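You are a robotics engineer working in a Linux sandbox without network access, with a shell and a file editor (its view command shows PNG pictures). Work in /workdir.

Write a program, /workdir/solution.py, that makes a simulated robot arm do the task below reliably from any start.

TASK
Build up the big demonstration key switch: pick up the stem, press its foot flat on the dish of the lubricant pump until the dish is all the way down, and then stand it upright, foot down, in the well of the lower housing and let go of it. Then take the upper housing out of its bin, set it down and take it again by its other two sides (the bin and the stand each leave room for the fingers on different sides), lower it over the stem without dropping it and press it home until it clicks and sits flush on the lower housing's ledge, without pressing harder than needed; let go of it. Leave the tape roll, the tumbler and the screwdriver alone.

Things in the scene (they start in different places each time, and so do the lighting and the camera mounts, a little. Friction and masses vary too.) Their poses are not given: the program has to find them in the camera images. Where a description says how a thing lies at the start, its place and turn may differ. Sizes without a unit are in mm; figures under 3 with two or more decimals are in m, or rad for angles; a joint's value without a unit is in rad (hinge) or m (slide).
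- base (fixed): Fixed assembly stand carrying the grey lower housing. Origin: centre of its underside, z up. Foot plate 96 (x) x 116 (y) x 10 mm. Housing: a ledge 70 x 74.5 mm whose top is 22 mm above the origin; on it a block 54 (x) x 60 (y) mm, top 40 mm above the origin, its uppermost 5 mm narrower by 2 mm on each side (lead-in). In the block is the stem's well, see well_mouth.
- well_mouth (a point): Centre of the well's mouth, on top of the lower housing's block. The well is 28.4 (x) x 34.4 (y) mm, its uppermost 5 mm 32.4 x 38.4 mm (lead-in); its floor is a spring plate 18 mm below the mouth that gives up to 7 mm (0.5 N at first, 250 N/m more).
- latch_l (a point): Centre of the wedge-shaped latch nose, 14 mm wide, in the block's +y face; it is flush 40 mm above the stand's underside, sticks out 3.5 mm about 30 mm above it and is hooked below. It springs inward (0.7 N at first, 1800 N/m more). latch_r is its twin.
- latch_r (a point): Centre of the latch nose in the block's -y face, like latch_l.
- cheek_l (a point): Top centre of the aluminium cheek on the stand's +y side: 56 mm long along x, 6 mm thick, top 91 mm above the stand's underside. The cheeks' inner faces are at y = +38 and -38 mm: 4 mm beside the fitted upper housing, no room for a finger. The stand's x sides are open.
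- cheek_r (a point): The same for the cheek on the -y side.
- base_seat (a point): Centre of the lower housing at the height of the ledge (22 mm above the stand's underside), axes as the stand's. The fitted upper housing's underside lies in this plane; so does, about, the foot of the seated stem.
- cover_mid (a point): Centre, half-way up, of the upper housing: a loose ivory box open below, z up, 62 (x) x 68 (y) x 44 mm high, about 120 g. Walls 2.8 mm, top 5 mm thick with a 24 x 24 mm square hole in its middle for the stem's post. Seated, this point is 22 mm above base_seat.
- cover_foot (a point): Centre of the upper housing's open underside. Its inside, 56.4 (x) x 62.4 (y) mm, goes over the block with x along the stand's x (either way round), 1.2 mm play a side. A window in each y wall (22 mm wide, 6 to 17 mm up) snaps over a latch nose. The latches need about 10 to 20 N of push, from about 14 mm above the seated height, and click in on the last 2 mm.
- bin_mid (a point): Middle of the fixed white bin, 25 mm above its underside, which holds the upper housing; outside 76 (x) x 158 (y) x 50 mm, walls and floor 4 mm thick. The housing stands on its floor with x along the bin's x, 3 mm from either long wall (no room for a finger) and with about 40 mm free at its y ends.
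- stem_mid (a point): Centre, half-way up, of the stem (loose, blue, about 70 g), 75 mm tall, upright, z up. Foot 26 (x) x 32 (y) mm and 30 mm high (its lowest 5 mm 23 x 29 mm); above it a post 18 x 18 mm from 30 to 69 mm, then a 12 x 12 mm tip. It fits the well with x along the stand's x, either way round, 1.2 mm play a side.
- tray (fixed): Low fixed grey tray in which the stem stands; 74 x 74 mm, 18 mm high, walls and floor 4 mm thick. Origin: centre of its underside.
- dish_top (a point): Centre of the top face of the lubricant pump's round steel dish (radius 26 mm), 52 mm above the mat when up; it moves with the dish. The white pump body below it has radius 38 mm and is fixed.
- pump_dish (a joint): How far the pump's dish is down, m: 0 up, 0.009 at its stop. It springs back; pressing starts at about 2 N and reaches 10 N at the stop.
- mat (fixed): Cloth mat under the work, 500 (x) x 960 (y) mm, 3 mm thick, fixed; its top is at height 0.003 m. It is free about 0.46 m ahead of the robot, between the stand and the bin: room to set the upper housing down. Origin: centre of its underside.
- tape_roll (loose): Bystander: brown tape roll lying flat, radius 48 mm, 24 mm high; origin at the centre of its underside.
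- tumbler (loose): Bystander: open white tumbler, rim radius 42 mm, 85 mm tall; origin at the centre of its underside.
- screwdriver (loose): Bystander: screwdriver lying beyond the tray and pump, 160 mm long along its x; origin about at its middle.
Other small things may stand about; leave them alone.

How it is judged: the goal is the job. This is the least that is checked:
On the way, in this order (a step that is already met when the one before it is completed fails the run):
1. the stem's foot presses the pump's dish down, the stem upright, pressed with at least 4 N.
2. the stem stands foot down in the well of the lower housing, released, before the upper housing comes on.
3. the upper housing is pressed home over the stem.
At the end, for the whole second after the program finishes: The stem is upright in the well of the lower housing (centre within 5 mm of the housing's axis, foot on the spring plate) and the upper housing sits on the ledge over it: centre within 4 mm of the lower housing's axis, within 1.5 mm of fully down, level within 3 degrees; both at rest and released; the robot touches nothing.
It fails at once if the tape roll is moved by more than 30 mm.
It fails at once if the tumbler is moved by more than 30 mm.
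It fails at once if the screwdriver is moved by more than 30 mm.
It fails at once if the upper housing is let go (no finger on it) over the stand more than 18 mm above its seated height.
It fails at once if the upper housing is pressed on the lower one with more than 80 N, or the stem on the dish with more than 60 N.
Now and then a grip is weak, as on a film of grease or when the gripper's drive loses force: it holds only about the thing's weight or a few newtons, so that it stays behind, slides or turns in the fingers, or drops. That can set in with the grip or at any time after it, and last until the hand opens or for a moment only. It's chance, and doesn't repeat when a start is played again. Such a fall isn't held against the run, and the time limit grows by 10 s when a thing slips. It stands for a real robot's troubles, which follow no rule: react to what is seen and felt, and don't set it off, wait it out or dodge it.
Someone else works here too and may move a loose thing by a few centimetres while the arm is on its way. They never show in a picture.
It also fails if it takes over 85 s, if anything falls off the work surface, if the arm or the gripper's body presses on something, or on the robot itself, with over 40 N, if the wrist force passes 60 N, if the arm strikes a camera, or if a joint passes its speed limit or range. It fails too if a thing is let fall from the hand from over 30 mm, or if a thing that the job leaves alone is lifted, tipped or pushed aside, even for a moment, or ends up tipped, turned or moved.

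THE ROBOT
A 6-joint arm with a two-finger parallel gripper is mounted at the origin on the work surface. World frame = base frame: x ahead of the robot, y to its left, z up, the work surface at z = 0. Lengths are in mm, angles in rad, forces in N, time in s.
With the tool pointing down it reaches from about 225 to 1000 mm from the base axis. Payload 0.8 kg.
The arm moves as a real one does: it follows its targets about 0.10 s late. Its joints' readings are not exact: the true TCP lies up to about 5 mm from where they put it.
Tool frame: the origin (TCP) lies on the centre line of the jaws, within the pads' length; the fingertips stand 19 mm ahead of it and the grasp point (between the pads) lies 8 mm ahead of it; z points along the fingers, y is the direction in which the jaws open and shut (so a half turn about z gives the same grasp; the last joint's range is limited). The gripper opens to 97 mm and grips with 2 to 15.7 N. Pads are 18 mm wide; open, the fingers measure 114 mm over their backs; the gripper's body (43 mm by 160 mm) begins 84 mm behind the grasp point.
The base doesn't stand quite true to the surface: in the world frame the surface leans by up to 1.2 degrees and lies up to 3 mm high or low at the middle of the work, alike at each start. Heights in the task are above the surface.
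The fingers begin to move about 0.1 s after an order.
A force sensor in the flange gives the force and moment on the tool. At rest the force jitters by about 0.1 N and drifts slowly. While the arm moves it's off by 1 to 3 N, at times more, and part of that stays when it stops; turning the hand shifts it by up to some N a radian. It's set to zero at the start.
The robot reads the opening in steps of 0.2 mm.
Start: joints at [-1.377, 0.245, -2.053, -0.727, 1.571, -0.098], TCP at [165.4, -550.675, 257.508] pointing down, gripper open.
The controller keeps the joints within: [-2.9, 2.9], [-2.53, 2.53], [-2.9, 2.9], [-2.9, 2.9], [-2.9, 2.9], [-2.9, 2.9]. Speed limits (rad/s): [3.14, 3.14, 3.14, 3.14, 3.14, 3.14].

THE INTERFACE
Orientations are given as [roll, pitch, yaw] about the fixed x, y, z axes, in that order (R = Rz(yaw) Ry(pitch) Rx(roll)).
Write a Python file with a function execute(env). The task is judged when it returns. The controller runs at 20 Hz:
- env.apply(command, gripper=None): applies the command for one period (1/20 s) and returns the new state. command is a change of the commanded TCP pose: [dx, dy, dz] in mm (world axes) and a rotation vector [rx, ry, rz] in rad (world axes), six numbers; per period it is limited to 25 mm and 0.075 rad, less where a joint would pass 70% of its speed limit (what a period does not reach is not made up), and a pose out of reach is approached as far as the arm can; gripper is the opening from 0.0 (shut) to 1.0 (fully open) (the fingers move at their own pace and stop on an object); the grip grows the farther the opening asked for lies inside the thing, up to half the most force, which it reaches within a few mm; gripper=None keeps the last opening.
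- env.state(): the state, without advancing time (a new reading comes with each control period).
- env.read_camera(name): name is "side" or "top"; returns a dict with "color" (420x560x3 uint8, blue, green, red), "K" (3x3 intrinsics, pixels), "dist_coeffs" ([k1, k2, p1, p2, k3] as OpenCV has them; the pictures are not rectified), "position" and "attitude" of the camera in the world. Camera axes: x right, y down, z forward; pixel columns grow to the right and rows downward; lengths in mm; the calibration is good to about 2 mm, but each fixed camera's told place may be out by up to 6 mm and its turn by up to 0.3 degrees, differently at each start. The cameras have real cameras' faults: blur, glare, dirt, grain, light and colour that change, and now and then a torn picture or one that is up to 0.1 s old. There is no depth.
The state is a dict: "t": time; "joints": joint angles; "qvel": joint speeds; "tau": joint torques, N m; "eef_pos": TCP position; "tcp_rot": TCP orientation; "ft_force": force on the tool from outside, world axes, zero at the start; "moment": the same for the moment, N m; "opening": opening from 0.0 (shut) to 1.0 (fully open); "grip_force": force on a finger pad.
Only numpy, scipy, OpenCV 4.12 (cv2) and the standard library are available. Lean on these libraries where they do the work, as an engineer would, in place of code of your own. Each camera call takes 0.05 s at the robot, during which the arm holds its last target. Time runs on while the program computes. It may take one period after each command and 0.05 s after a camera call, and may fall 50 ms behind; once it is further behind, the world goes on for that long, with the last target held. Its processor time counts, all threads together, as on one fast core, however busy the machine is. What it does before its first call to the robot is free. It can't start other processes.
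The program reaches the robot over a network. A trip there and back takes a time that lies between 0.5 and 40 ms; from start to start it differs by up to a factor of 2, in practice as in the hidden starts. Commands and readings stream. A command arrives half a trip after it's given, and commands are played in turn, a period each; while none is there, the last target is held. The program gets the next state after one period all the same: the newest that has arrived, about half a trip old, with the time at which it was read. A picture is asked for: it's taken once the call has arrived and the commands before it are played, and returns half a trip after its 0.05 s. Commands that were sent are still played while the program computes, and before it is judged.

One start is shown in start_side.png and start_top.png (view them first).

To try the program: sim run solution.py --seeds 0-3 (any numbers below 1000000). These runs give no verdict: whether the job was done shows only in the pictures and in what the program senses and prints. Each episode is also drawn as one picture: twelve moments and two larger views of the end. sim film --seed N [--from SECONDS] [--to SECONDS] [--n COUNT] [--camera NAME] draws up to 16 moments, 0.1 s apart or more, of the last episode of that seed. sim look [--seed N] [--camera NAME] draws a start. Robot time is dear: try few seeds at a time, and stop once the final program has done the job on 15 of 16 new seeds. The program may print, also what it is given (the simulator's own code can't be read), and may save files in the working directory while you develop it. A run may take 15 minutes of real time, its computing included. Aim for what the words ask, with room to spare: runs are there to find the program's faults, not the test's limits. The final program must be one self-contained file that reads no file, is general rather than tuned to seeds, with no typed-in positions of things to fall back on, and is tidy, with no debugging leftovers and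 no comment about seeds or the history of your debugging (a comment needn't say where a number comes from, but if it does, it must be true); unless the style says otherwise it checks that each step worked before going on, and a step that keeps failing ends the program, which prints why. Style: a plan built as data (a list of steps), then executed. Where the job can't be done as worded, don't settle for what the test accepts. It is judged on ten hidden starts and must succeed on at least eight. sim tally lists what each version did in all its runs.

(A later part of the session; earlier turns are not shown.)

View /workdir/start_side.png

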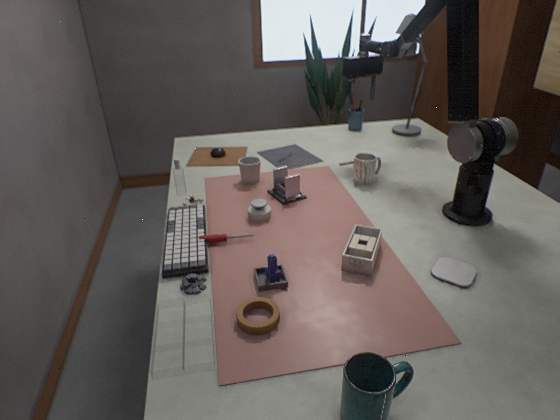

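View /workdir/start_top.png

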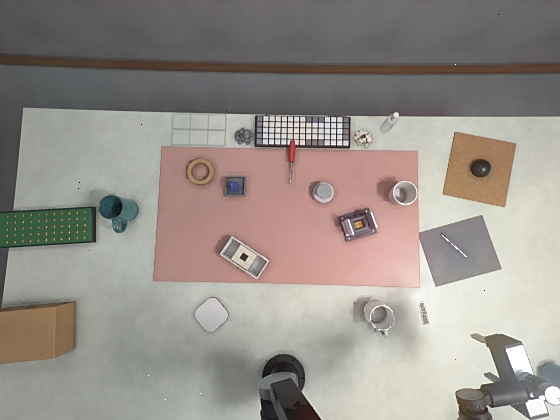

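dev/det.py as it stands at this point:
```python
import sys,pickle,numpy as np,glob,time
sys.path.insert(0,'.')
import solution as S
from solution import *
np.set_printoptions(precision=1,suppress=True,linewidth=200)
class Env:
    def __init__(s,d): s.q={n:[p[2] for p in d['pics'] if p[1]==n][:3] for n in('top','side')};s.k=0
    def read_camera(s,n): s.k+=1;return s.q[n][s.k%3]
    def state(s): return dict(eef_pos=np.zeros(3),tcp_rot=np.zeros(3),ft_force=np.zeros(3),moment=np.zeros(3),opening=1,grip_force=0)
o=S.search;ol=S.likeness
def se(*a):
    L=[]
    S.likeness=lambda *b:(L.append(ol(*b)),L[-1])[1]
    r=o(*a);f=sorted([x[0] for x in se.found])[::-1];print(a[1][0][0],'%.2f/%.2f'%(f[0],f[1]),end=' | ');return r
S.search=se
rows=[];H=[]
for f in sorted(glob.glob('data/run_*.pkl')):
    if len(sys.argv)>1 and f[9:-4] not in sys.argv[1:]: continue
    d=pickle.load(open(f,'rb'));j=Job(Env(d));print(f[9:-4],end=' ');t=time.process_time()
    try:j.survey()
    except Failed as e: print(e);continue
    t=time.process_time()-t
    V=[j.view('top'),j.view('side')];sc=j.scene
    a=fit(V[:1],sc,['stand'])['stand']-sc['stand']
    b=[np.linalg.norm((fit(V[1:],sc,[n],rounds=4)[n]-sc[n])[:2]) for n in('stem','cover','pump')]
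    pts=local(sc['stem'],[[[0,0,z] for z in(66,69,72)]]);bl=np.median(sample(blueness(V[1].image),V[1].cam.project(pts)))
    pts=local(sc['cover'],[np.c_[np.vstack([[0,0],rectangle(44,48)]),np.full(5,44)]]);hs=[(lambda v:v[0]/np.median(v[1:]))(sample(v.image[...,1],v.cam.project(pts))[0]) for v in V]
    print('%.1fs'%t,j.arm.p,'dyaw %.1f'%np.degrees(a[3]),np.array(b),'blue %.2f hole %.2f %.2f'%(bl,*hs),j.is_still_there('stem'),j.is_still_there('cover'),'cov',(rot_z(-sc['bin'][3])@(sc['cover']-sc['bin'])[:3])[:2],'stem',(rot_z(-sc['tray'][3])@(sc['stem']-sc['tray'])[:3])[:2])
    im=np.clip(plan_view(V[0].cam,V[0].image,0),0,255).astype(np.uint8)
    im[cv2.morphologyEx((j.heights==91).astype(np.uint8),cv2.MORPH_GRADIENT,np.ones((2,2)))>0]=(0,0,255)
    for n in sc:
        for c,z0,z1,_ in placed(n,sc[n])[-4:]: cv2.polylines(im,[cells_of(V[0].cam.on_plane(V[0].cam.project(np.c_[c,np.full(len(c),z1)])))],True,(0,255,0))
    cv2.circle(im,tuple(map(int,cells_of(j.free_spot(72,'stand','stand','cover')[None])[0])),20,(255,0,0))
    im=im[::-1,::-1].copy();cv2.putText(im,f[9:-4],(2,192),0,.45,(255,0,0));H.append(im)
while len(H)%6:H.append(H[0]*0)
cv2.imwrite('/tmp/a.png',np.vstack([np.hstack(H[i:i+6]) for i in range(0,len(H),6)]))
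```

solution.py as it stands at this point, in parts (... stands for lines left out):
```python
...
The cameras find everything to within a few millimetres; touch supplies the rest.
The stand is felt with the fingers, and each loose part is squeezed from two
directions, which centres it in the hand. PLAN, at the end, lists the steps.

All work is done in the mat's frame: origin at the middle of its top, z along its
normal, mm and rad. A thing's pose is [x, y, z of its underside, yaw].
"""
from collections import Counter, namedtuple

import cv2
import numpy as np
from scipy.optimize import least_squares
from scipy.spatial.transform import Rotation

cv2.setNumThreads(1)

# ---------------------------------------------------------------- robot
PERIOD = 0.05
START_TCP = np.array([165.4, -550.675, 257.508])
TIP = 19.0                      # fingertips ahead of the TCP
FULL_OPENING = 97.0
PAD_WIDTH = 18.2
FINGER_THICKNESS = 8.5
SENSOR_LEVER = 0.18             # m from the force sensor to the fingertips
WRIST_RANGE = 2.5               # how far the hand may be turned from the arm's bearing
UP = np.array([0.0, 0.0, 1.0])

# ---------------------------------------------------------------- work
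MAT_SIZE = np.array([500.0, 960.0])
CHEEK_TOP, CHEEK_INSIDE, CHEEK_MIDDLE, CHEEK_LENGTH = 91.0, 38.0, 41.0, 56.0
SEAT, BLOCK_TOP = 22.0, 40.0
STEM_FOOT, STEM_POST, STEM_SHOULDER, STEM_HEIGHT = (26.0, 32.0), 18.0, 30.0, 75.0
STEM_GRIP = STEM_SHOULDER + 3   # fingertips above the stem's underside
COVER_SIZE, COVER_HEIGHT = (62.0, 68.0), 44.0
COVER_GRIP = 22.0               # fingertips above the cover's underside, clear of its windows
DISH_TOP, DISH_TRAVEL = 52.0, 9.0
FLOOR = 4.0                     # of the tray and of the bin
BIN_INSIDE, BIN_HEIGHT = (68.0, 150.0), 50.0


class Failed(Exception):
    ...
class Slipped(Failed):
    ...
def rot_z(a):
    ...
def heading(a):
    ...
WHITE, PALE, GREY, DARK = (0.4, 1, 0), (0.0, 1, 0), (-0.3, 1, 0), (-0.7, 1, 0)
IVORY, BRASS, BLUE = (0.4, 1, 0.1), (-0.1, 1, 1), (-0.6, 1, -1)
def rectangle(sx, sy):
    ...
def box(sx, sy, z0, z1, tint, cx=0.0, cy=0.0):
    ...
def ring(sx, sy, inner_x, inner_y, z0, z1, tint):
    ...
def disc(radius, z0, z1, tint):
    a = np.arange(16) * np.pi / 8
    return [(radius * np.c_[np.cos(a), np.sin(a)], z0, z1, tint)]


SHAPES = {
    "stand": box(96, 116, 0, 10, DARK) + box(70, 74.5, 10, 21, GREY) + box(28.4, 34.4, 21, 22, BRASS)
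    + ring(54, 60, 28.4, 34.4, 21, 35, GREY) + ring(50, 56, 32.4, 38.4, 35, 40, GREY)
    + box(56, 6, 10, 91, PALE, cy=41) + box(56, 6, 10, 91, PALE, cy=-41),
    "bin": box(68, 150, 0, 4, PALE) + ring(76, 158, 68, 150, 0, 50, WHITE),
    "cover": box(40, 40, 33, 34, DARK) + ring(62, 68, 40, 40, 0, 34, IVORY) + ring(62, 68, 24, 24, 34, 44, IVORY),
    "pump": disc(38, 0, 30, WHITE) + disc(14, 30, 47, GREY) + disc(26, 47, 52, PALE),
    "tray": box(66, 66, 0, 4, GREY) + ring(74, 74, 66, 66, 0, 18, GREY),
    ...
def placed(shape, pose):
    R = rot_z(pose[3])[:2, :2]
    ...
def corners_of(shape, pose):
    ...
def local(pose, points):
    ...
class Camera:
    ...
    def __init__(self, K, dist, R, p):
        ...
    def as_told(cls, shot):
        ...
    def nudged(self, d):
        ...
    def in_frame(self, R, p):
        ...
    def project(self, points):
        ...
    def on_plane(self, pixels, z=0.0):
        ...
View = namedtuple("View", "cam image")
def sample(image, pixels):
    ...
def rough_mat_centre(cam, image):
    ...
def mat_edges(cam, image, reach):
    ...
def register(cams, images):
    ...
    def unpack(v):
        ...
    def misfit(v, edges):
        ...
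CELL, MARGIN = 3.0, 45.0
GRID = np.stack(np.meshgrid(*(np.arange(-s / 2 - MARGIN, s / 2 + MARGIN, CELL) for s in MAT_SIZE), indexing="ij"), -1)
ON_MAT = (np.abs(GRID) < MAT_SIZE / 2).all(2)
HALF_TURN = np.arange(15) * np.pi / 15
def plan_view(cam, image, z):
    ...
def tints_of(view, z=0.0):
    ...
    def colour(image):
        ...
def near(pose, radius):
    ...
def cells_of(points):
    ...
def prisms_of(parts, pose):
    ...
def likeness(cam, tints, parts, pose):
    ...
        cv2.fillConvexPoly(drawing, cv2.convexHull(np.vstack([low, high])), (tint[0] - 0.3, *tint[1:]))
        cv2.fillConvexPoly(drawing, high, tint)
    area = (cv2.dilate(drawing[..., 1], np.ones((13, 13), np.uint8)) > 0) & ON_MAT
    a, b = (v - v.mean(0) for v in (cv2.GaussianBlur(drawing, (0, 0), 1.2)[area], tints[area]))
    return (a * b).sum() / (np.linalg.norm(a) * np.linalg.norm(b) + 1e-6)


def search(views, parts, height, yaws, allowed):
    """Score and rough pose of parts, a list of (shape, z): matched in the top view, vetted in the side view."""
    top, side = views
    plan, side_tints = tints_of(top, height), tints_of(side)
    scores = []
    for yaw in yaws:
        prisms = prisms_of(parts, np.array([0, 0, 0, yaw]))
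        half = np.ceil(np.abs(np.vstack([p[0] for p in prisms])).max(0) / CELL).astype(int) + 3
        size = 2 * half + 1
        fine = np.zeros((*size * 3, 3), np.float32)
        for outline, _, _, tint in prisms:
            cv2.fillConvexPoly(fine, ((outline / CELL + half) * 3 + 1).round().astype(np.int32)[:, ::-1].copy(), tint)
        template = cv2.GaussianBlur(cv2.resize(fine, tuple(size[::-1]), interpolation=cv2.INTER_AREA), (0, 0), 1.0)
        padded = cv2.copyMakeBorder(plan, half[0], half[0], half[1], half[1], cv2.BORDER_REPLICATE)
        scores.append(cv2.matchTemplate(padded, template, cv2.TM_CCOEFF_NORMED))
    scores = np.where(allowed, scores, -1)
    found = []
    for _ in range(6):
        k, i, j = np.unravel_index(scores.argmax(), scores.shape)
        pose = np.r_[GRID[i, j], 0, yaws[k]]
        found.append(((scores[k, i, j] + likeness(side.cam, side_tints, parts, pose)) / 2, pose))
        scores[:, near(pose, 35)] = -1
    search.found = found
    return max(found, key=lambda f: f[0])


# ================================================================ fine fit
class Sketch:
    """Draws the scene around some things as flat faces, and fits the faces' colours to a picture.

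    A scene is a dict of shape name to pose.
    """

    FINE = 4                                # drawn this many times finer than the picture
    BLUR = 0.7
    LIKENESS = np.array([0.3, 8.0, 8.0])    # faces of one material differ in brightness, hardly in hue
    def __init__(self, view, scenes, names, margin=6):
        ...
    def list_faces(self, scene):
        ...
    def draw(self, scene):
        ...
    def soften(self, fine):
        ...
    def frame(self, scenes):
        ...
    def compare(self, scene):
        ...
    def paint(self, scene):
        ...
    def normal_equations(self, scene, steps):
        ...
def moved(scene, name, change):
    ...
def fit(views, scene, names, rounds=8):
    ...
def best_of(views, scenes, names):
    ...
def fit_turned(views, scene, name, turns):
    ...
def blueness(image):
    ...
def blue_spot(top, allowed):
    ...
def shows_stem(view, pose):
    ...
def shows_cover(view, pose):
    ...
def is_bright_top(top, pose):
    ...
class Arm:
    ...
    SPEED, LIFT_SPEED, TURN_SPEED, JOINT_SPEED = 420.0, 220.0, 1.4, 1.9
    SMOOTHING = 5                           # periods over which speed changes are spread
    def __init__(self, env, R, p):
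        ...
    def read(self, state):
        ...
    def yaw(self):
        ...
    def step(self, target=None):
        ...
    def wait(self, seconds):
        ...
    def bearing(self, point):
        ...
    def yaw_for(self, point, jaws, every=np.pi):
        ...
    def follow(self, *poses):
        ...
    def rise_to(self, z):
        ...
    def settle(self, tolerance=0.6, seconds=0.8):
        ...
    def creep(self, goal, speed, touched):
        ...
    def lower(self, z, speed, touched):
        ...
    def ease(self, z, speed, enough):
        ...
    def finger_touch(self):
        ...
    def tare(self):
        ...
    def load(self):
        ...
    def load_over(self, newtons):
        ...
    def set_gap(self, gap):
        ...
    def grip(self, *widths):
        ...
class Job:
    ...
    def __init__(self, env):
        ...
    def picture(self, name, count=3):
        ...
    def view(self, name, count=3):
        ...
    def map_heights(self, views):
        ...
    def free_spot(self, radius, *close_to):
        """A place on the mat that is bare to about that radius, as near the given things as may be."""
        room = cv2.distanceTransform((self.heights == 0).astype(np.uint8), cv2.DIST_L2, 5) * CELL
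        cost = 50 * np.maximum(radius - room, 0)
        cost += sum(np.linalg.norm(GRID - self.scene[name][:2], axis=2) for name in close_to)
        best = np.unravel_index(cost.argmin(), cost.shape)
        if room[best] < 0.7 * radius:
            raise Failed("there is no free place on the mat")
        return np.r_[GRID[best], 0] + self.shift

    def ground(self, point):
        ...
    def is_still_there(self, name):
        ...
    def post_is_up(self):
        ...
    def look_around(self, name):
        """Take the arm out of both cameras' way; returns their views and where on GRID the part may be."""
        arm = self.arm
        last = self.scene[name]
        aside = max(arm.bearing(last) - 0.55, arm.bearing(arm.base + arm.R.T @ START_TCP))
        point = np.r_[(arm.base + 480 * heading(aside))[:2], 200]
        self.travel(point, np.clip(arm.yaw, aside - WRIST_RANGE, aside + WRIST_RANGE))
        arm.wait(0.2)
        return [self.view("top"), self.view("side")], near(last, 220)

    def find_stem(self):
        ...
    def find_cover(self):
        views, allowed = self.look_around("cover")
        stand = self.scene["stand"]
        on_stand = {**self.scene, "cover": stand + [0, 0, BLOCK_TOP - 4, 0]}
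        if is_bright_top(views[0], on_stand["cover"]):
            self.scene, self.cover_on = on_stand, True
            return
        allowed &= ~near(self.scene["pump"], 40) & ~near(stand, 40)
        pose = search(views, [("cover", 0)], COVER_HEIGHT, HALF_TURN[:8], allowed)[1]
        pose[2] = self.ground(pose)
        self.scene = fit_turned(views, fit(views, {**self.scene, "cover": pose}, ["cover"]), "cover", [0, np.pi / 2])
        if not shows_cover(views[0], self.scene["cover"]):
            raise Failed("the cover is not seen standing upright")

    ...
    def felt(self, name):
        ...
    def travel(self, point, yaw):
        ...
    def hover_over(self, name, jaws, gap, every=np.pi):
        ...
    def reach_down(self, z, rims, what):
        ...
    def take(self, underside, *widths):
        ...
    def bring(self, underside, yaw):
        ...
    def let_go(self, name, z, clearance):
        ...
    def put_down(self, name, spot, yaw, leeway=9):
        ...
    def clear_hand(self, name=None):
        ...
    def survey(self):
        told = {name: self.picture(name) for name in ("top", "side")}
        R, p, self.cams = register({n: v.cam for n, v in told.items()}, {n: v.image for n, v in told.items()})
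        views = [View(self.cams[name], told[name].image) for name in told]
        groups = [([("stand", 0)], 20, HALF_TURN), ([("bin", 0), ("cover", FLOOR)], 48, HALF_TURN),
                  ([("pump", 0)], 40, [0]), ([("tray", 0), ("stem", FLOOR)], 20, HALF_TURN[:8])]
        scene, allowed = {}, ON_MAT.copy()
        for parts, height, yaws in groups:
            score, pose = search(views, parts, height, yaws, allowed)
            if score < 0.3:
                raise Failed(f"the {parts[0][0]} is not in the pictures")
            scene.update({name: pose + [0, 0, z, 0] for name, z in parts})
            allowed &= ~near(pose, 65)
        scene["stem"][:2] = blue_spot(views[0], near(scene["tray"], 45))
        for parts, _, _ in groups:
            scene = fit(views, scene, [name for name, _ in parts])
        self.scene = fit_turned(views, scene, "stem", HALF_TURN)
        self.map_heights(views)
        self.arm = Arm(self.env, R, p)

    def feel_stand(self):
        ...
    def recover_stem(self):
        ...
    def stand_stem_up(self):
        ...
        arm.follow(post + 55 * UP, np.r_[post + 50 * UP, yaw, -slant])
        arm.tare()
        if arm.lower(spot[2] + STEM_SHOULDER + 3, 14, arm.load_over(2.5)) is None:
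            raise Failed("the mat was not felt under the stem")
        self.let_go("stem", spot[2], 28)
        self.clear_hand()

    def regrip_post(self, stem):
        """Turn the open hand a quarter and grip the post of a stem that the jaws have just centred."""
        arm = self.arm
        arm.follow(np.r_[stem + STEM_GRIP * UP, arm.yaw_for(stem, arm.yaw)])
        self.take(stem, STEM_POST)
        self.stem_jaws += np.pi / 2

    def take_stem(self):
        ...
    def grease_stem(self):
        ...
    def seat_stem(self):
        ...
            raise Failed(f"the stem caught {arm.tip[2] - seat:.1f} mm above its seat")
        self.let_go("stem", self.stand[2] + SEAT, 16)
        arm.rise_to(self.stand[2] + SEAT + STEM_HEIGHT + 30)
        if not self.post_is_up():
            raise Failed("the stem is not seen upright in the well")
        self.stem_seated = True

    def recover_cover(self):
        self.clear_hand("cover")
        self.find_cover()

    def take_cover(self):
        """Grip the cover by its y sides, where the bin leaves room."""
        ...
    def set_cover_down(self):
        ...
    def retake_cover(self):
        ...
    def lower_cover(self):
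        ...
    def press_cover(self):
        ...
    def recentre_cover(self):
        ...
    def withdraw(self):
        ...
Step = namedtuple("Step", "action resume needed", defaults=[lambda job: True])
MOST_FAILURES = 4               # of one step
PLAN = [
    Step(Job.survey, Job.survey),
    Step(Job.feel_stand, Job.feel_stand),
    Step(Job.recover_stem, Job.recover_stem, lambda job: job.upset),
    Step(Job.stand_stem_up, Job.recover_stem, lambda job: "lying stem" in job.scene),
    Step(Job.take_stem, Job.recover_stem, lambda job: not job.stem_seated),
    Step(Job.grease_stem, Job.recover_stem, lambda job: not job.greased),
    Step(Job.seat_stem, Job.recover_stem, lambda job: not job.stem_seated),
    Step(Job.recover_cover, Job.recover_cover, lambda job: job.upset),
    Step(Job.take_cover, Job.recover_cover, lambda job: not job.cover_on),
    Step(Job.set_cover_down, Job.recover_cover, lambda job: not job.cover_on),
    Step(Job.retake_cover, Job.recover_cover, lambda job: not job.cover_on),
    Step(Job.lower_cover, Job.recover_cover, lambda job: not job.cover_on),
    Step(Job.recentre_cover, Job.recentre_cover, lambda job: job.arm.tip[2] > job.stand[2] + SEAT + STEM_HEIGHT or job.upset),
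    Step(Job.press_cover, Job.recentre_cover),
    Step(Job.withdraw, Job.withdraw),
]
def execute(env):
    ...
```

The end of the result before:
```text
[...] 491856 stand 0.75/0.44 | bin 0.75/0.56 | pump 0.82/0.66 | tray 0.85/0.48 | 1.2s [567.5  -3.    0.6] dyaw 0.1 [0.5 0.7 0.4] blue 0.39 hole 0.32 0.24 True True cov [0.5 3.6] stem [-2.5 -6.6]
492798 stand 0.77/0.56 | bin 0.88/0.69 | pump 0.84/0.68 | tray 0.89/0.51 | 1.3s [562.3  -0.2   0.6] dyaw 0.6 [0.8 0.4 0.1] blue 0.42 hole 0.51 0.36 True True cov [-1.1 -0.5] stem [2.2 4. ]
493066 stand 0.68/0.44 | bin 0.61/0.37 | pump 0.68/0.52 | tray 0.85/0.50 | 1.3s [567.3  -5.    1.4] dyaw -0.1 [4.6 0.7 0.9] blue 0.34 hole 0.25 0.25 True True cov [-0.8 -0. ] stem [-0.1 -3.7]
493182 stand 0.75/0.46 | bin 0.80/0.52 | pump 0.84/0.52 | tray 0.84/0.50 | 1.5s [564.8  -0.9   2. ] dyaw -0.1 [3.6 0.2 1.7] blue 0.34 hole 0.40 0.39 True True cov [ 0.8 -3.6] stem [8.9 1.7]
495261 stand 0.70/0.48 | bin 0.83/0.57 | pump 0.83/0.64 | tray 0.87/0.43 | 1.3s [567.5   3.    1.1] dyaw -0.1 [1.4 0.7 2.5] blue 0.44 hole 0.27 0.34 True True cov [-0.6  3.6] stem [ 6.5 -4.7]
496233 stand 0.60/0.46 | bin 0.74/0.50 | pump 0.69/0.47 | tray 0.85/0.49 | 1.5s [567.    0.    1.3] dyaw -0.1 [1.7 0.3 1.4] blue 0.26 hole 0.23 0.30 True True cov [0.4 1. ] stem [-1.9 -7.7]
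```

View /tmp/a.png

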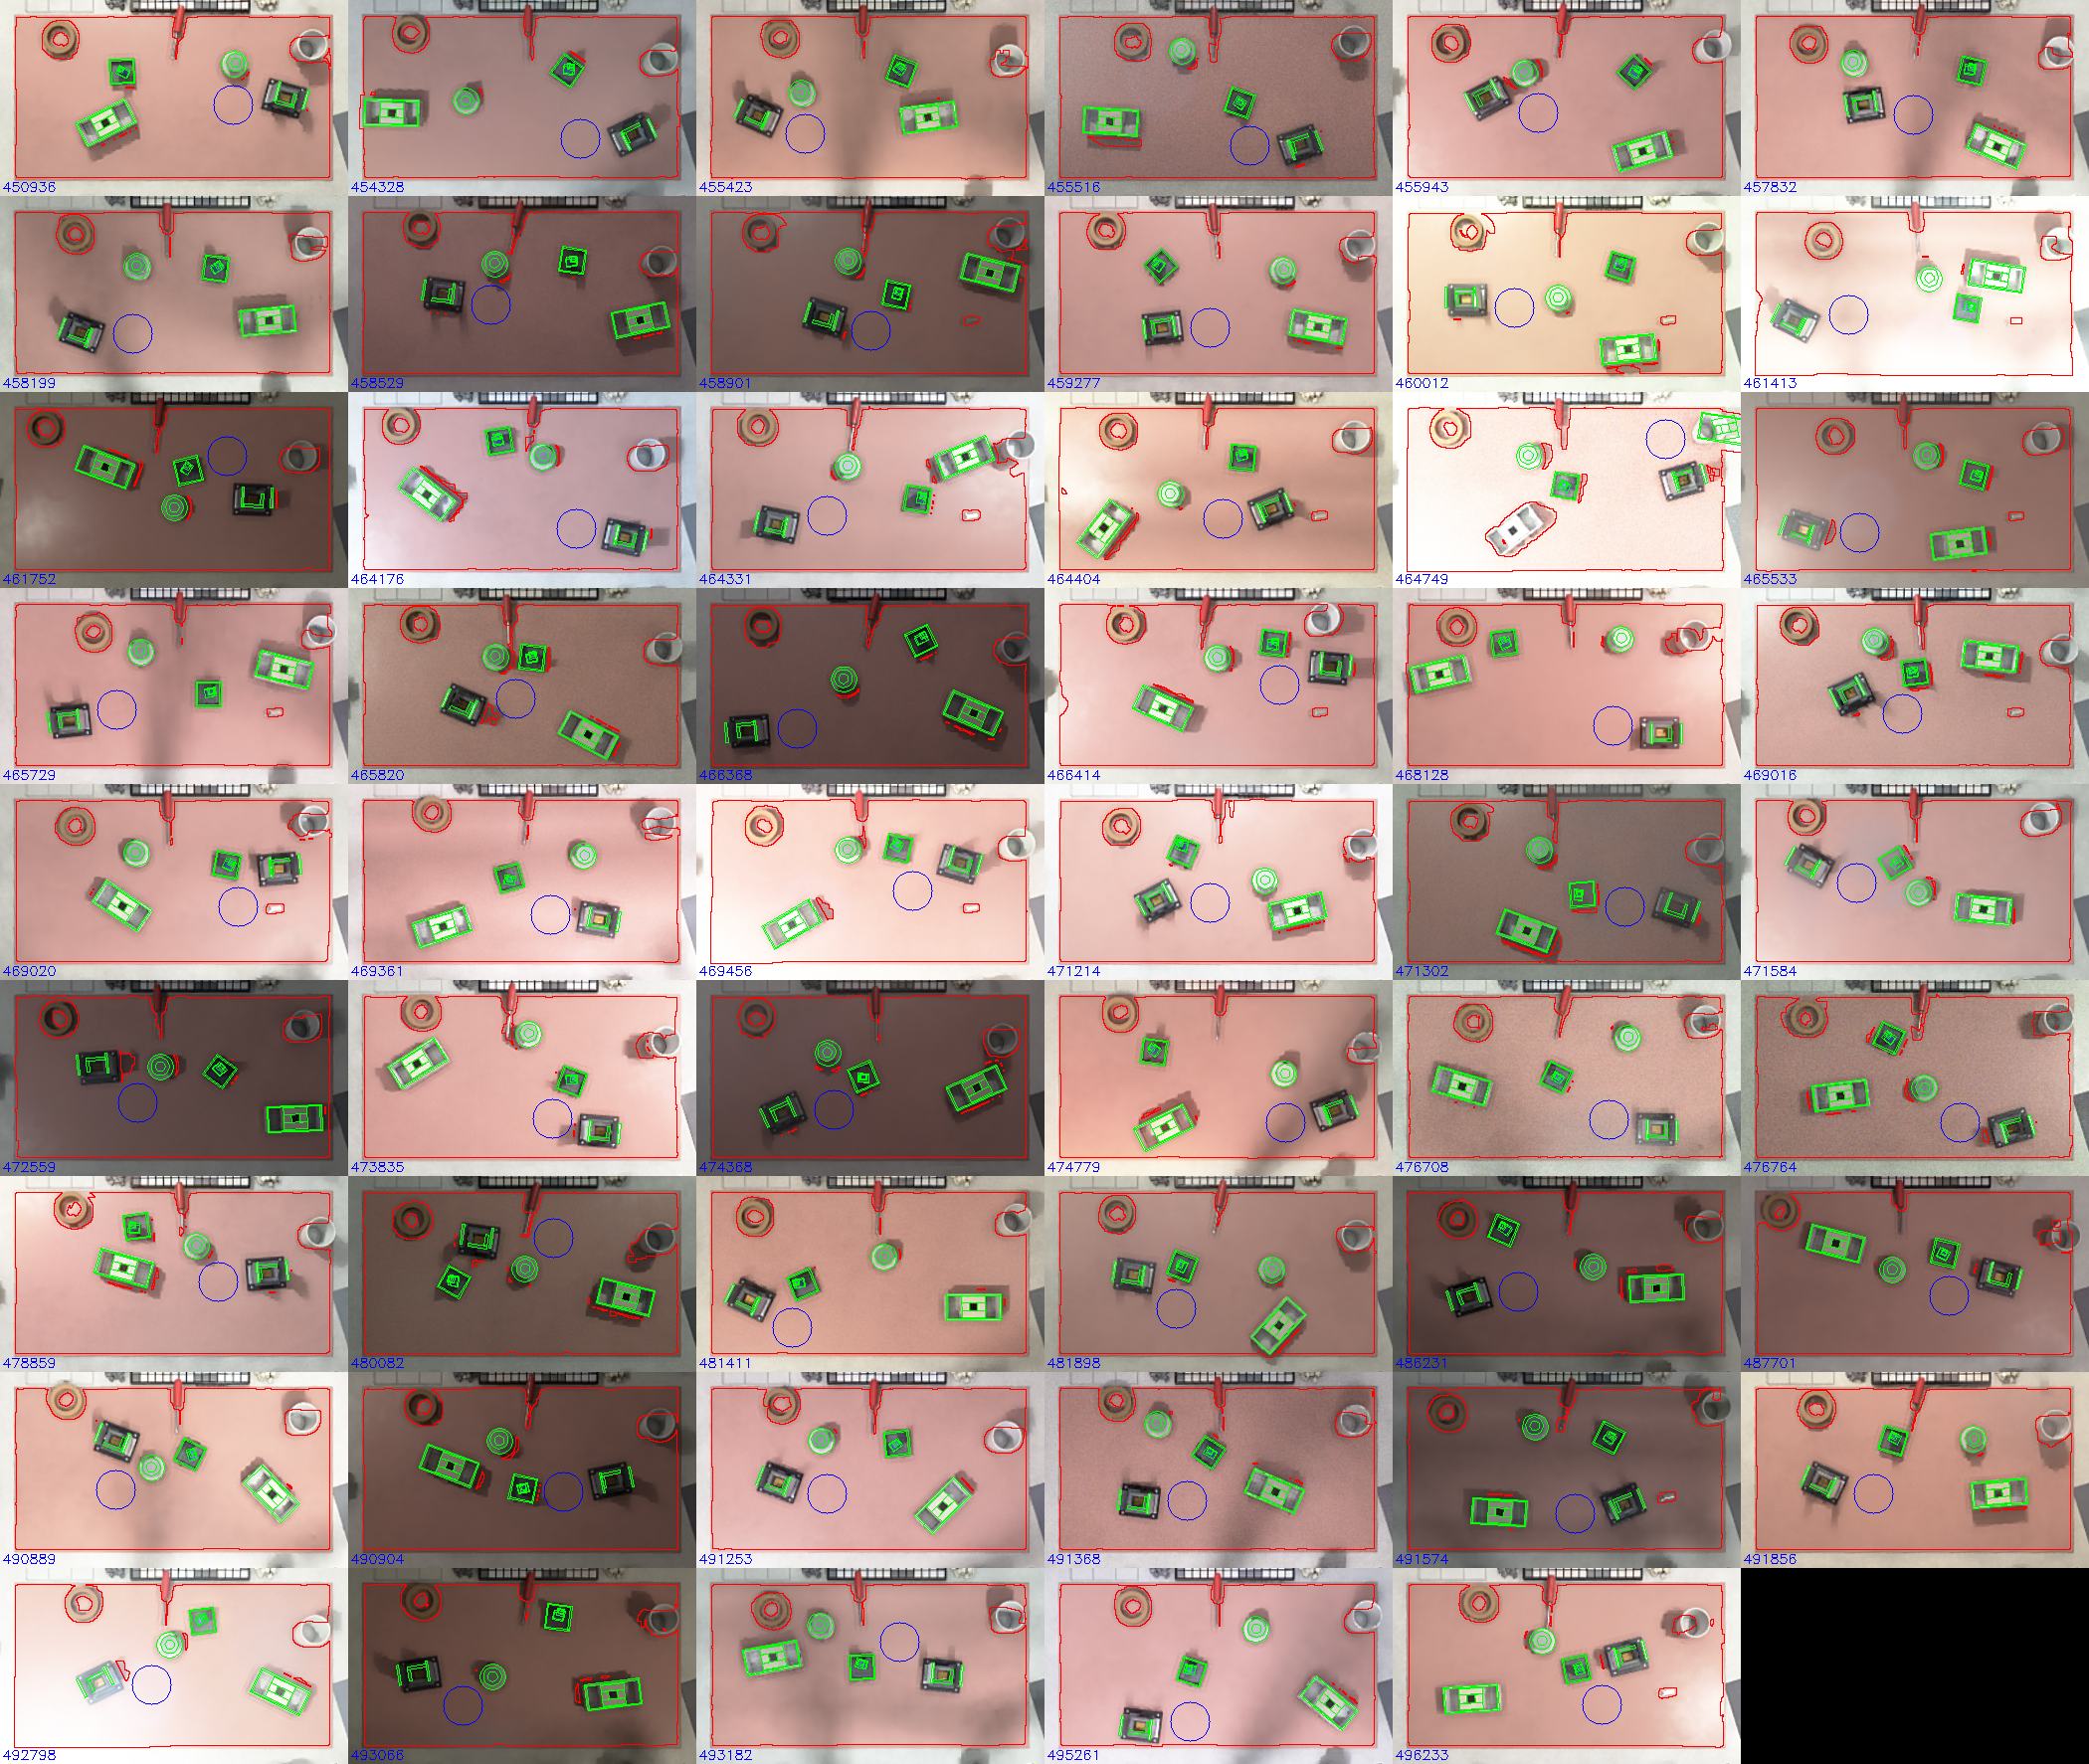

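```bash
cd /workdir; python3 - <<'E'
s=open('solution.py').read()
def rep(a,b):
    global s
    assert s.count(a)>=1,a
    s=s.replace(a,b)
rep('''    "tray": box(66''','''    "tumbler": disc(34, 0, 60, PALE) + disc(42, 60, 84, WHITE) + disc(35, 84, 85, PALE),
    "tray": box(66''')
rep('''def search(views, parts, height, yaws, allowed):
    """Score and rough pose of parts, a list of (shape, z): matched in the top view, vetted in the side view."""
    top, side = views
    plan, side_tints = tints_of(top, height), tints_of(side)
''','''def search(views, parts, height, yaws, allowed):
    """Likely (score, pose) of parts, a list of (shape, z), best first: matched from the top, vetted from the side."""
    top, side = views
    plan, side_tints = tints_of(top, height), tints_of(side)
''')
rep("    search.found = found\n    return max(found, key=lambda f: f[0])","    return sorted(found, key=lambda f: -f[0])")
rep("for _ in range(6):\n        k, i, j","for _ in range(5):\n        k, i, j")
i=s.index("        groups = [");j=s.index("        self.scene = fit_turned(views, scene, \"stem\"")
s=s[:i]+'''        # the tumbler is sought only so that it is not taken for something else
        groups = [([("stand", 0)], 20, HALF_TURN), ([("bin", 0), ("cover", FLOOR)], 48, HALF_TURN),
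                  ([("pump", 0)], 40, [0]), ([("tray", 0), ("stem", FLOOR)], 20, HALF_TURN[:8]), ([("tumbler", 0)], 70, [0])]
        inland = (np.abs(GRID) < MAT_SIZE / 2 - 30).all(2)
        matches = best_layout([search(views, *group, inland) for group in groups])
        scene = {}
        for (parts, _, _), (score, pose) in zip(groups[:-1], matches):
            if score < 0.35:
                raise Failed(f"the {parts[0][0]} is not in the pictures")
            scene.update({name: pose + [0, 0, z, 0] for name, z in parts})
        scene["stem"][:2] = blue_spot(views[0], near(scene["tray"], 45))
        for parts, _, _ in groups[:-1]:
            scene = fit(views, scene, [name for name, _ in parts])
'''+s[j:]
rep("# ================================================================ fine fit",'''def best_layout(choices):
    """One match from each list, with the best total score and no two in the same place."""
    for layout in sorted(product(*choices), key=lambda matches: -sum(score for score, _ in matches)):
        if pdist([pose[:2] for _, pose in layout]).min() > 65:
            return layout
    raise Failed("the things on the mat cannot be told apart")


# ================================================================ fine fit''')
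rep("from collections import Counter, namedtuple\n","from collections import Counter, namedtuple\nfrom itertools import product\n")
rep("from scipy.spatial.transform","from scipy.spatial.distance import pdist\nfrom scipy.spatial.transform")
rep("HALF_TURN[:8], allowed)[1]","HALF_TURN[:8], allowed)[0][1]")
open('solution.py','w').write(s)
s=open('dev/det.py').read()
i=s.index("o=S.search");j=s.index("rows=[]")
s=s[:i]+'''ob=S.best_layout
def bl(ch):
    r=ob(ch);tot=sum(x[0] for x in r)
    for k in range(4):
        c=list(ch);c[k]=[x for x in ch[k] if np.linalg.norm(x[1][:2]-r[k][1][:2])>60]
        print('%.2f(%.2f)'%(r[k][0],tot-sum(x[0] for x in ob(c))),end=' ')
    print('%.2f'%r[4][0],r[4][1][:2],end=' ')
    return r
S.best_layout=bl
'''+s[j:]
s=s.replace(",'cov',",");(")
open('dev/det.py','w').write(s)
E
export OPENBLAS_NUM_THREADS=1; python3 dev/det.py | cut -c1-76,97-180
```

```text
450936 0.64(0.75) 0.84(0.75) 0.84(0.37) 0.87(0.65) 0.76 [ 143. -393.] 1.6s [yaw 0.2 [0.2 0.3 0.1] blue 0.37 hole 0.21 0.27 True True
454328 0.80(0.69) 0.77(0.72) 0.84(0.34) 0.90(0.62) 0.73 [ 104. -399.] 1.5s [yaw 0.2 [2.3 0.2 0.7] blue 0.41 hole 0.26 0.30 True True
455423 0.65(0.58) 0.65(0.49) 0.74(0.30) 0.86(0.53) 0.60 [ 101. -396.] 1.6s [yaw -0.1 [2.3 0.5 0.9] blue 0.28 hole 0.24 0.19 True True
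455516 0.78(0.36) 0.77(0.60) 0.77(0.36) 0.89(0.57) 0.73 [ 155. -384.] 2.0s [yaw -0.1 [0.1 0.1 1.3] blue 0.32 hole 0.42 0.36 True True
455943 0.73(0.27) 0.72(0.65) 0.78(0.23) 0.90(0.59) 0.62 [ 140. -420.] 1.7s [yaw 0.0 [0.1 0.1 0.7] blue 0.43 hole 0.23 0.34 True True
457832 0.74(0.32) 0.81(0.71) 0.80(0.31) 0.88(0.54) 0.60 [ 122. -408.] 1.7s [yaw -0.1 [3.7 0.3 0.9] blue 0.37 hole 0.23 0.32 True True
458199 0.74(0.55) 0.67(0.55) 0.88(0.50) 0.87(0.57) 0.67 [ 137. -390.] 1.5s [yaw 0.0 [3.  0.8 1.7] blue 0.36 hole 0.32 0.41 True True
458529 0.72(0.62) 0.82(0.70) 0.80(0.35) 0.82(0.61) 0.68 [  86. -396.] 1.5s [yaw 0.2 [1.8 0.7 0.6] blue 0.36 hole 0.17 0.38 True True
458901 0.78(0.65) 0.82(0.64) 0.82(0.41) 0.89(0.65) 0.76 [ 167. -396.] 1.5s [yaw 0.1 [2.2 1.2 0.6] blue 0.40 hole 0.28 0.36 True True
459277 0.77(0.51) 0.86(0.67) 0.83(0.33) 0.89(0.65) 0.74 [ 134. -402.] 1.6s [yaw -0.1 [0.3 1.3 0.7] blue 0.33 hole 0.38 0.49 True True
460012 0.76(0.63) 0.80(0.67) 0.85(0.32) 0.84(0.57) 0.75 [ 152. -399.] 1.6s [yaw 0.2 [2.  0.6 0.3] blue 0.32 hole 0.33 0.34 True True
461413 0.76(0.28) 0.67(0.34) 0.76(0.37) 0.82(0.45) 0.59 [ 140. -411.] 1.9s [yaw -0.2 [1.7 0.9 3. ] blue 0.37 hole 0.45 0.31 True True
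461752 0.69(0.63) 0.87(0.57) 0.85(0.51) 0.88(0.62) 0.81 [  89. -363.] 2.4s [yaw 0.1 [0.4 0.1 0.3] blue 0.40 hole 0.15 0.23 True True
464176 0.71(0.62) 0.85(0.60) 0.74(0.31) 0.89(0.60) 0.73 [  95. -363.] 1.5s [yaw -0.0 [2.8 1.  1.4] blue 0.39 hole 0.33 0.37 True True
464331 0.81(0.55) 0.65(0.55) 0.77(0.39) 0.84(0.40) 0.44 [ 122. -432.] 1.6s [yaw -0.0 [2.  1.6 3.6] blue 0.36 hole 0.28 0.23 True True
464404 0.76(0.75) 0.78(0.69) 0.80(0.39) 0.89(0.60) 0.80 [ 146. -387.] 1.7s [yaw 0.0 [2.1 0.8 0.1] blue 0.39 hole 0.20 0.29 True True
464749 0.65(0.19) 0.48(0.29) 0.71(0.29) 0.85(0.54) 0.67 [ 170. -411.] 1.8s [yaw 0.2 [0.8 1.5 0.6] blue 0.39 hole 0.66 0.65 True True
465533 0.79(0.29) 0.77(0.49) 0.84(0.43) 0.88(0.63) 0.76 [ 143. -372.] 1.6s [yaw -0.0 [2.5 0.5 0.6] blue 0.43 hole 0.36 0.32 True True
465729 0.75(0.33) 0.77(0.65) 0.85(0.30) 0.89(0.48) 0.53 [ 149. -420.] 1.6s [yaw -0.2 [2.3 0.4 2.1] blue 0.32 hole 0.26 0.37 True True
465820 0.78(0.70) 0.84(0.64) 0.73(0.19) 0.89(0.62) 0.68 [ 101. -405.] 1.5s [yaw 0.0 [0.6 1.8 0.2] blue 0.44 hole 0.13 0.39 True True
466368 0.71(0.63) 0.80(0.63) 0.83(0.23) 0.86(0.58) 0.61 [ 104. -411.] 1.5s [yaw -0.1 [2.5 0.5 0.5] blue 0.43 hole 0.22 0.43 True True
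466414 0.71(0.63) 0.89(0.63) 0.87(0.49) 0.84(0.60) 0.56 [ 182. -300.] 1.8s [yaw 0.0 [2.7 1.4 0.5] blue 0.34 hole 0.26 0.21 True True
468128 0.55(0.50) 0.81(0.42) 0.69(0.19) 0.88(0.52) 0.36 [  23. -393.] 1.8s [yaw 0.1 [0.6 0.2 2.1] blue 0.32 hole 0.23 0.32 True True
469016 0.82(0.71) 0.83(0.67) 0.84(0.38) 0.87(0.56) 0.50 [  95. -414.] 2.4s [yaw -0.1 [0.4 3.6 0.1] blue 0.42 hole 0.29 0.40 True True
469020 0.60(0.13) 0.79(0.50) 0.78(0.35) 0.85(0.54) 0.65 [ 167. -399.] 2.3s [yaw 0.2 [0.3 0.4 2. ] blue 0.37 hole 0.21 0.16 True True
469361 0.69(0.61) 0.66(0.37) 0.71(0.36) 0.83(0.52) 0.63 [ 161. -393.] 1.5s [yaw -0.1 [3.1 0.2 3.8] blue 0.30 hole 0.28 0.26 True True
469456 0.64(0.15) 0.74(0.52) 0.82(0.35) 0.75(0.48) 0.64 [ 101. -423.] 1.8s [yaw 0.2 [1.8 0.5 0.8] blue 0.41 hole 0.46 0.26 True True
471214 0.82(0.45) 0.79(0.73) 0.78(0.27) 0.74(0.46) 0.66 [ 101. -408.] 1.6s [yaw 0.0 [1.7 1.  1.3] blue 0.34 hole 0.19 0.33 True True
471302 0.77(0.59) 0.87(0.59) 0.85(0.36) 0.86(0.54) 0.75 [  89. -402.] 1.9s [yaw -0.3 [0.  1.8 0.8] blue 0.35 hole 0.28 0.30 True True
471584 0.74(0.55) 0.79(0.59) 0.81(0.33) 0.86(0.64) 0.73 [ 176. -366.] 2.1s [yaw -0.0 [0.1 2.7 0.6] blue 0.42 hole 0.23 0.44 True True
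472559 0.59(0.58) 0.75(0.41) 0.78(0.40) 0.85(0.62) 0.69 [ 143. -372.] 1.8s [yaw 0.2 [1.2 1.2 0.4] blue 0.41 hole 0.17 0.52 True True
473835 0.64(0.62) 0.76(0.62) 0.70(0.35) 0.86(0.45) 0.44 [  98. -408.] 1.7s [yaw 0.1 [3.1 0.  0.4] blue 0.28 hole 0.18 0.29 True True
474368 0.84(0.43) 0.83(0.80) 0.74(0.34) 0.87(0.65) 0.78 [ 104. -375.] 1.6s [yaw 0.1 [0.8 2.4 1.2] blue 0.46 hole 0.25 0.30 True True
474779 0.67(0.49) 0.50(0.45) 0.75(0.27) 0.80(0.55) 0.49 [  80. -414.] 1.8s [yaw 0.1 [0.5 0.6 2.5] blue 0.27 hole 0.33 0.30 True True
476708 0.64(0.17) 0.83(0.57) 0.75(0.39) 0.92(0.57) 0.67 [ 155. -396.] 1.6s [yaw 0.1 [0.6 0.  3.4] blue 0.37 hole 0.18 0.34 True True
476764 0.67(0.57) 0.79(0.57) 0.81(0.35) 0.88(0.47) 0.49 [ 161. -408.] 1.5s [yaw -0.0 [1.  0.1 2.2] blue 0.20 hole 0.27 0.39 True True
478859 0.70(0.64) 0.80(0.64) 0.83(0.29) 0.79(0.60) 0.64 [ 110. -411.] 1.7s [yaw 0.1 [2.5 2.3 0.5] blue 0.34 hole 0.27 0.22 True True
480082 0.66(0.22) 0.77(0.51) 0.72(0.32) 0.87(0.55) 0.68 [  98. -393.] 1.6s [yaw -0.3 [0.2 0.7 2.6] blue 0.43 hole 0.11 0.30 True True
481411 0.78(0.34) 0.77(0.68) 0.85(0.32) 0.86(0.57) 0.63 [ 149. -417.] 1.5s [yaw 0.1 [0.7 0.7 2. ] blue 0.36 hole 0.11 0.50 True True
481898 0.70(0.71) 0.82(0.68) 0.85(0.34) 0.88(0.65) 0.75 [ 104. -393.] 1.7s [yaw -0.3 [1.2 1.4 1. ] blue 0.40 hole 0.32 0.25 True True
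486231 0.71(0.34) 0.67(0.53) 0.76(0.40) 0.89(0.60) 0.72 [ 131. -402.] 1.5s [yaw -0.3 [0.7 0.5 1. ] blue 0.31 hole 0.12 0.35 True True
487701 0.59(0.40) 0.76(0.36) 0.69(0.12) 0.81(0.41) 0.31 [-157. -345.] 1.7s [yaw -0.0 [1.8 1.3 2.6] blue 0.36 hole 0.19 0.28 True True
490889 0.64(0.64) 0.77(0.68) 0.66(0.38) 0.88(0.59) 0.76 [ 143. -369.] 2.0s [yaw 0.0 [1.1 0.3 3.3] blue 0.38 hole 0.31 0.14 True True
490904 0.75(0.69) 0.84(0.61) 0.84(0.39) 0.89(0.66) 0.74 [ 125. -390.] 2.2s [yaw 0.2 [1.  0.4 0.7] blue 0.41 hole 0.20 0.27 True True
491253 0.81(1.02) 0.82(0.72) 0.86(0.41) 0.88(0.56) 0.77 [  89. -387.] 2.1s [yaw -0.1 [1.6 1.2 1.3] blue 0.35 hole 0.28 0.27 True True
491368 0.73(0.62) 0.78(0.60) 0.79(0.47) 0.88(0.60) 0.78 [ 137. -390.] 2.2s [yaw 0.0 [0.4 1.2 0.8] blue 0.39 hole 0.23 0.26 True True
491574 0.80(0.34) 0.78(0.68) 0.83(0.31) 0.91(0.63) 0.57 [ 173. -426.] 2.0s [yaw -0.1 [1.7 0.  2.6] blue 0.29 hole 0.20 0.29 True True
491856 0.75(0.79) 0.75(0.60) 0.82(0.36) 0.85(0.59) 0.73 [ 122. -399.] 1.9s [yaw 0.1 [0.5 0.7 0.4] blue 0.39 hole 0.32 0.24 True True
492798 0.77(0.49) 0.88(0.58) 0.84(0.38) 0.89(0.61) 0.78 [  95. -399.] 1.6s [yaw 0.6 [0.8 0.4 0.1] blue 0.42 hole 0.51 0.36 True True
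493066 0.68(0.52) 0.61(0.52) 0.68(0.24) 0.85(0.54) 0.66 [ 128. -402.] 1.7s [yaw -0.1 [4.6 0.7 0.9] blue 0.34 hole 0.25 0.25 True True
493182 0.75(0.34) 0.80(0.74) 0.84(0.45) 0.84(0.52) 0.68 [ 137. -399.] 1.9s [yaw -0.1 [3.6 0.2 1.7] blue 0.34 hole 0.40 0.39 True True
495261 0.70(0.85) 0.83(0.72) 0.83(0.22) 0.87(0.55) 0.63 [ 137. -420.] 1.5s [yaw -0.1 [1.4 0.7 2.5] blue 0.44 hole 0.27 0.34 True True
496233 0.60(0.41) 0.74(0.54) 0.69(0.41) 0.85(0.38) 0.53 [ 116. -369.] 1.8s [yaw -0.1 [1.7 0.3 1.4] blue 0.26 hole 0.23 0.30 True True
```

```bash
cd /workdir; python3 - <<'E'
s=open('solution.py').read()
def rep(a,b):
    global s
    assert s.count(a)>=1,a
    s=s.replace(a,b)
def between(a,b,new):
    global s
    i=s.index(a);j=s.index(b,i) if b else len(s)
    s=s[:i]+new+s[j:]
rep("""        cost = 50 * np.maximum(radius - room, 0)
""","""        cost = 50 * np.maximum(radius - room, 0) + np.abs(GRID[..., 0] - self.arm.base[0] - EASY_REACH)
""")
rep("UP = np.array","EASY_REACH = 460.0              # how far ahead parts are best set down\nUP = np.array")
rep("np.r_[(arm.base + 480 * heading(aside))[:2], 200]","np.r_[(arm.base + EASY_REACH * heading(aside))[:2], 200]")
between("    def regrip_post","    def recover_cover",'''    def square_stem(self, z, *widths):
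        """Squeeze a stem standing at height z, turn the hand a quarter and grip its post, which centres it both ways."""
        arm = self.arm
        arm.settle(1.5)
        width = arm.grip(*widths)
        underside = np.r_[arm.tip[:2], z]
        arm.set_gap(52)
        arm.follow(np.r_[underside + STEM_GRIP * UP, arm.yaw_for(underside, arm.yaw)])
        self.take(underside, STEM_POST)
        return width

    def take_stem(self):
        """The first squeeze is on the foot, whose width tells its long side from its short."""
        stem = self.hover_over("stem", np.pi / 2, 64, every=np.pi / 2)
        self.reach_down(stem[2] + 20, [stem[2] + STEM_HEIGHT, stem[2] + STEM_SHOULDER - 3], "the stem")
        self.stem_jaws = np.pi / 2 if self.square_stem(stem[2], *STEM_FOOT) == STEM_FOOT[0] else 0.0

    def grease_stem(self):
        """Press the dish down to its stop. That may tilt the stem in the fingers, so grip it afresh on the dish."""
        arm = self.arm
        dish = self.felt("pump")[:3] + DISH_TOP * UP
        stop = self.bring(dish, arm.yaw) - DISH_TRAVEL
        arm.ease(stop - 18, 16, arm.load_over(7))
        arm.ease(stop - 18, 9, arm.load_over(12))
        arm.wait(0.3)
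        height = arm.tip[2] - (dish[2] - DISH_TRAVEL + STEM_SHOULDER)
        if arm.load() < 11.5 or not -5 < height < 40:
            raise Failed(f"the dish took {arm.load():.0f} N, {height:.0f} mm above its stop")
        self.greased = True
        up = arm.tip[2] + DISH_TRAVEL
        arm.ease(up + 10, 20, lambda: arm.load() < 2.5 or arm.tip[2] > up - 3)
        self.let_go("stem", dish[2], 10)
        arm.follow(self.felt("stem")[:3] + STEM_GRIP * UP)
        self.square_stem(dish[2], STEM_POST)
        self.stem_jaws += np.pi / 2

    def seat_stem(self):
        """Lower the foot into the well, onto the spring plate, and let go."""
        arm = self.arm
        yaw = arm.yaw_for(self.stand, self.stand[3] + self.stem_jaws)
        seat = self.bring(local(self.stand, [0, 0, BLOCK_TOP]), yaw) - BLOCK_TOP + SEAT
        for tries_left in (2, 1, 0):
            arm.lower(seat - 1, 18, arm.load_over(4))
            height = arm.tip[2] - seat
            if height < 4:
                break
            if height > 15.5 or not tries_left:
                raise Failed(f"the stem caught {height:.1f} mm above its seat")
            print(f"the stem caught {height:.1f} mm above its seat; feeling for the well's walls")
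            self.centre_in_well(TOE_PLAY_IN_WELL if height < 10.5 else TOE_PLAY_IN_MOUTH)
        self.let_go("stem", self.stand[2] + SEAT, 16)
        arm.rise_to(self.stand[2] + SEAT + STEM_HEIGHT + 30)
        if not self.post_is_up():
            raise Failed("the stem is not seen upright in the well")
        self.stem_seated = True

    def centre_in_well(self, play):
        """Lift the stem off the step it caught on, touch a wall in each direction and come back by the play."""
        arm = self.arm
        centre = arm.tip + 3 * UP
        for way in (heading(arm.yaw + np.pi / 2), heading(arm.yaw)):
            arm.follow(centre)
            arm.settle(0.5, 1.2)
            arm.tare()
            touch = arm.creep(centre + (2 * play + 3) * way, 8, lambda: (arm.unloaded - arm.contact) @ way > 0.6)
            if touch is None:
                raise Failed("the well's wall was not felt")
            centre += way * ((touch - centre) @ way - play)
        arm.follow(centre + 4 * UP)
        arm.settle(0.8)

''')
rep("COVER_SIZE, COVER_HEIGHT =","TOE_PLAY_IN_WELL, TOE_PLAY_IN_MOUTH = 2.7, 4.7      # a side, of the foot's narrower lowest part\nCOVER_SIZE, COVER_HEIGHT =")
open('solution.py','w').write(s)
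E
cat > dev/inj1.py <<'E'

_ss=Job.seat_stem; _cw=Job.centre_in_well
def ss(self):
    self.true_in_hand=self.in_hand.copy()
    self.in_hand=self.in_hand+[2.0,-1.9,0]; _ss(self); raise SystemExit
def cw(self,play):
    _cw(self,play); a=self.arm
    print('found', (rot_z(-a.yaw)@(a.target[:3]-self.stand[:3])+self.true_in_hand)[:2].round(2),'jaws',self.stem_jaws, self.env.state()['t'])
ss.__name__='seat_stem'
Job.centre_in_well=cw
PLAN[:]=[s._replace(action=ss) if s.action is _ss else s for s in PLAN[:7]]
def ss(self):
    self.true_in_hand=self.in_hand.copy()
    self.in_hand=self.in_hand+[2.0,-1.9,0]; _ss(self)
PLAN[6]=PLAN[6]._replace(action=ss)
E
cat > dev/run.sh <<'E'
cd /workdir; cat solution.py $2 dev/tail.py > dev/spied.py; sim run dev/spied.py --seeds $1 | grep -v "drawn, pic" | sed 's/(forces smoothed.*limit)//'
E
sh dev/run.sh 9,10,11,13 dev/inj1.py; python3 dev/det.py 464749 >/dev/null; python3 -c "
import cv2;cv2.imwrite('/tmp/a.png',cv2.resize(cv2.imread('/tmp/a.png')[:,:350],None,fx=3,fy=3))"
```

View /tmp/a.png

```text
seed 9: stopped at 85.00 s: out of time (85.0 s, 2.78 s of it while the program computed)
  peaks : {'wrist_N': 16.41, 'joint_speed': 0.54}
  printed:
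    the stem caught 7.3 mm above its seat; feeling for the well's walls
    found [-4.06 -1.05] jaws 3.141592653589793 32.6333
    the stem caught 11.5 mm above its seat; feeling for the well's walls
    38.4 s: ss failed: the well's wall was not felt
    the stem caught 8.3 mm above its seat; feeling for the well's walls
    found [-4.44 -0.54] jaws 1.5707963267948966 62.8167
    the stem caught 10.1 mm above its seat; feeling for the well's walls
    found [-9.99  5.93] jaws 1.5707963267948966 68.6167
    69.0 s: ss failed: the stem caught 15.3 mm above its seat
    log 464749 shift [-2.2 -5.1  6.4]
seed 10: ran (41.65 s, 1.71 s of it while the program computed)
  peaks : {'wrist_N': 17.23, 'joint_speed': 0.56}
  printed:
    16.6 s: grease stem failed: the part has left the fingers
    40.4 s: the switch is assembled
    log 491253 shift [ 3.5 -2.3  3.6]
seed 11: ran (38.28 s, 1.36 s of it while the program computed)
  peaks : {'wrist_N': 16.97, 'joint_speed': 0.44}
  printed:
    the stem caught 6.2 mm above its seat; feeling for the well's walls
    found [-4.24 -0.83] jaws 3.141592653589793 35.125
    37.0 s: the switch is assembled
    log 461413 shift [2.6 2.4 2.1]
seed 13: ran (40.83 s, 1.12 s of it while the program computed)
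  peaks : {'wrist_N': 19.35, 'joint_speed': 0.44}
  printed:
    the stem caught 6.8 mm above its seat; feeling for the well's walls
    found [ 0.16 -0.64] jaws 3.141592653589793 33.0167
    the stem caught 5.9 mm above its seat; feeling for the well's walls
    found [ 0.11 -1.39] jaws 3.141592653589793 37.6167
    39.5 s: the switch is assembled
    log 488691 shift [ 1.  -3.9  1.4]
4 run
```

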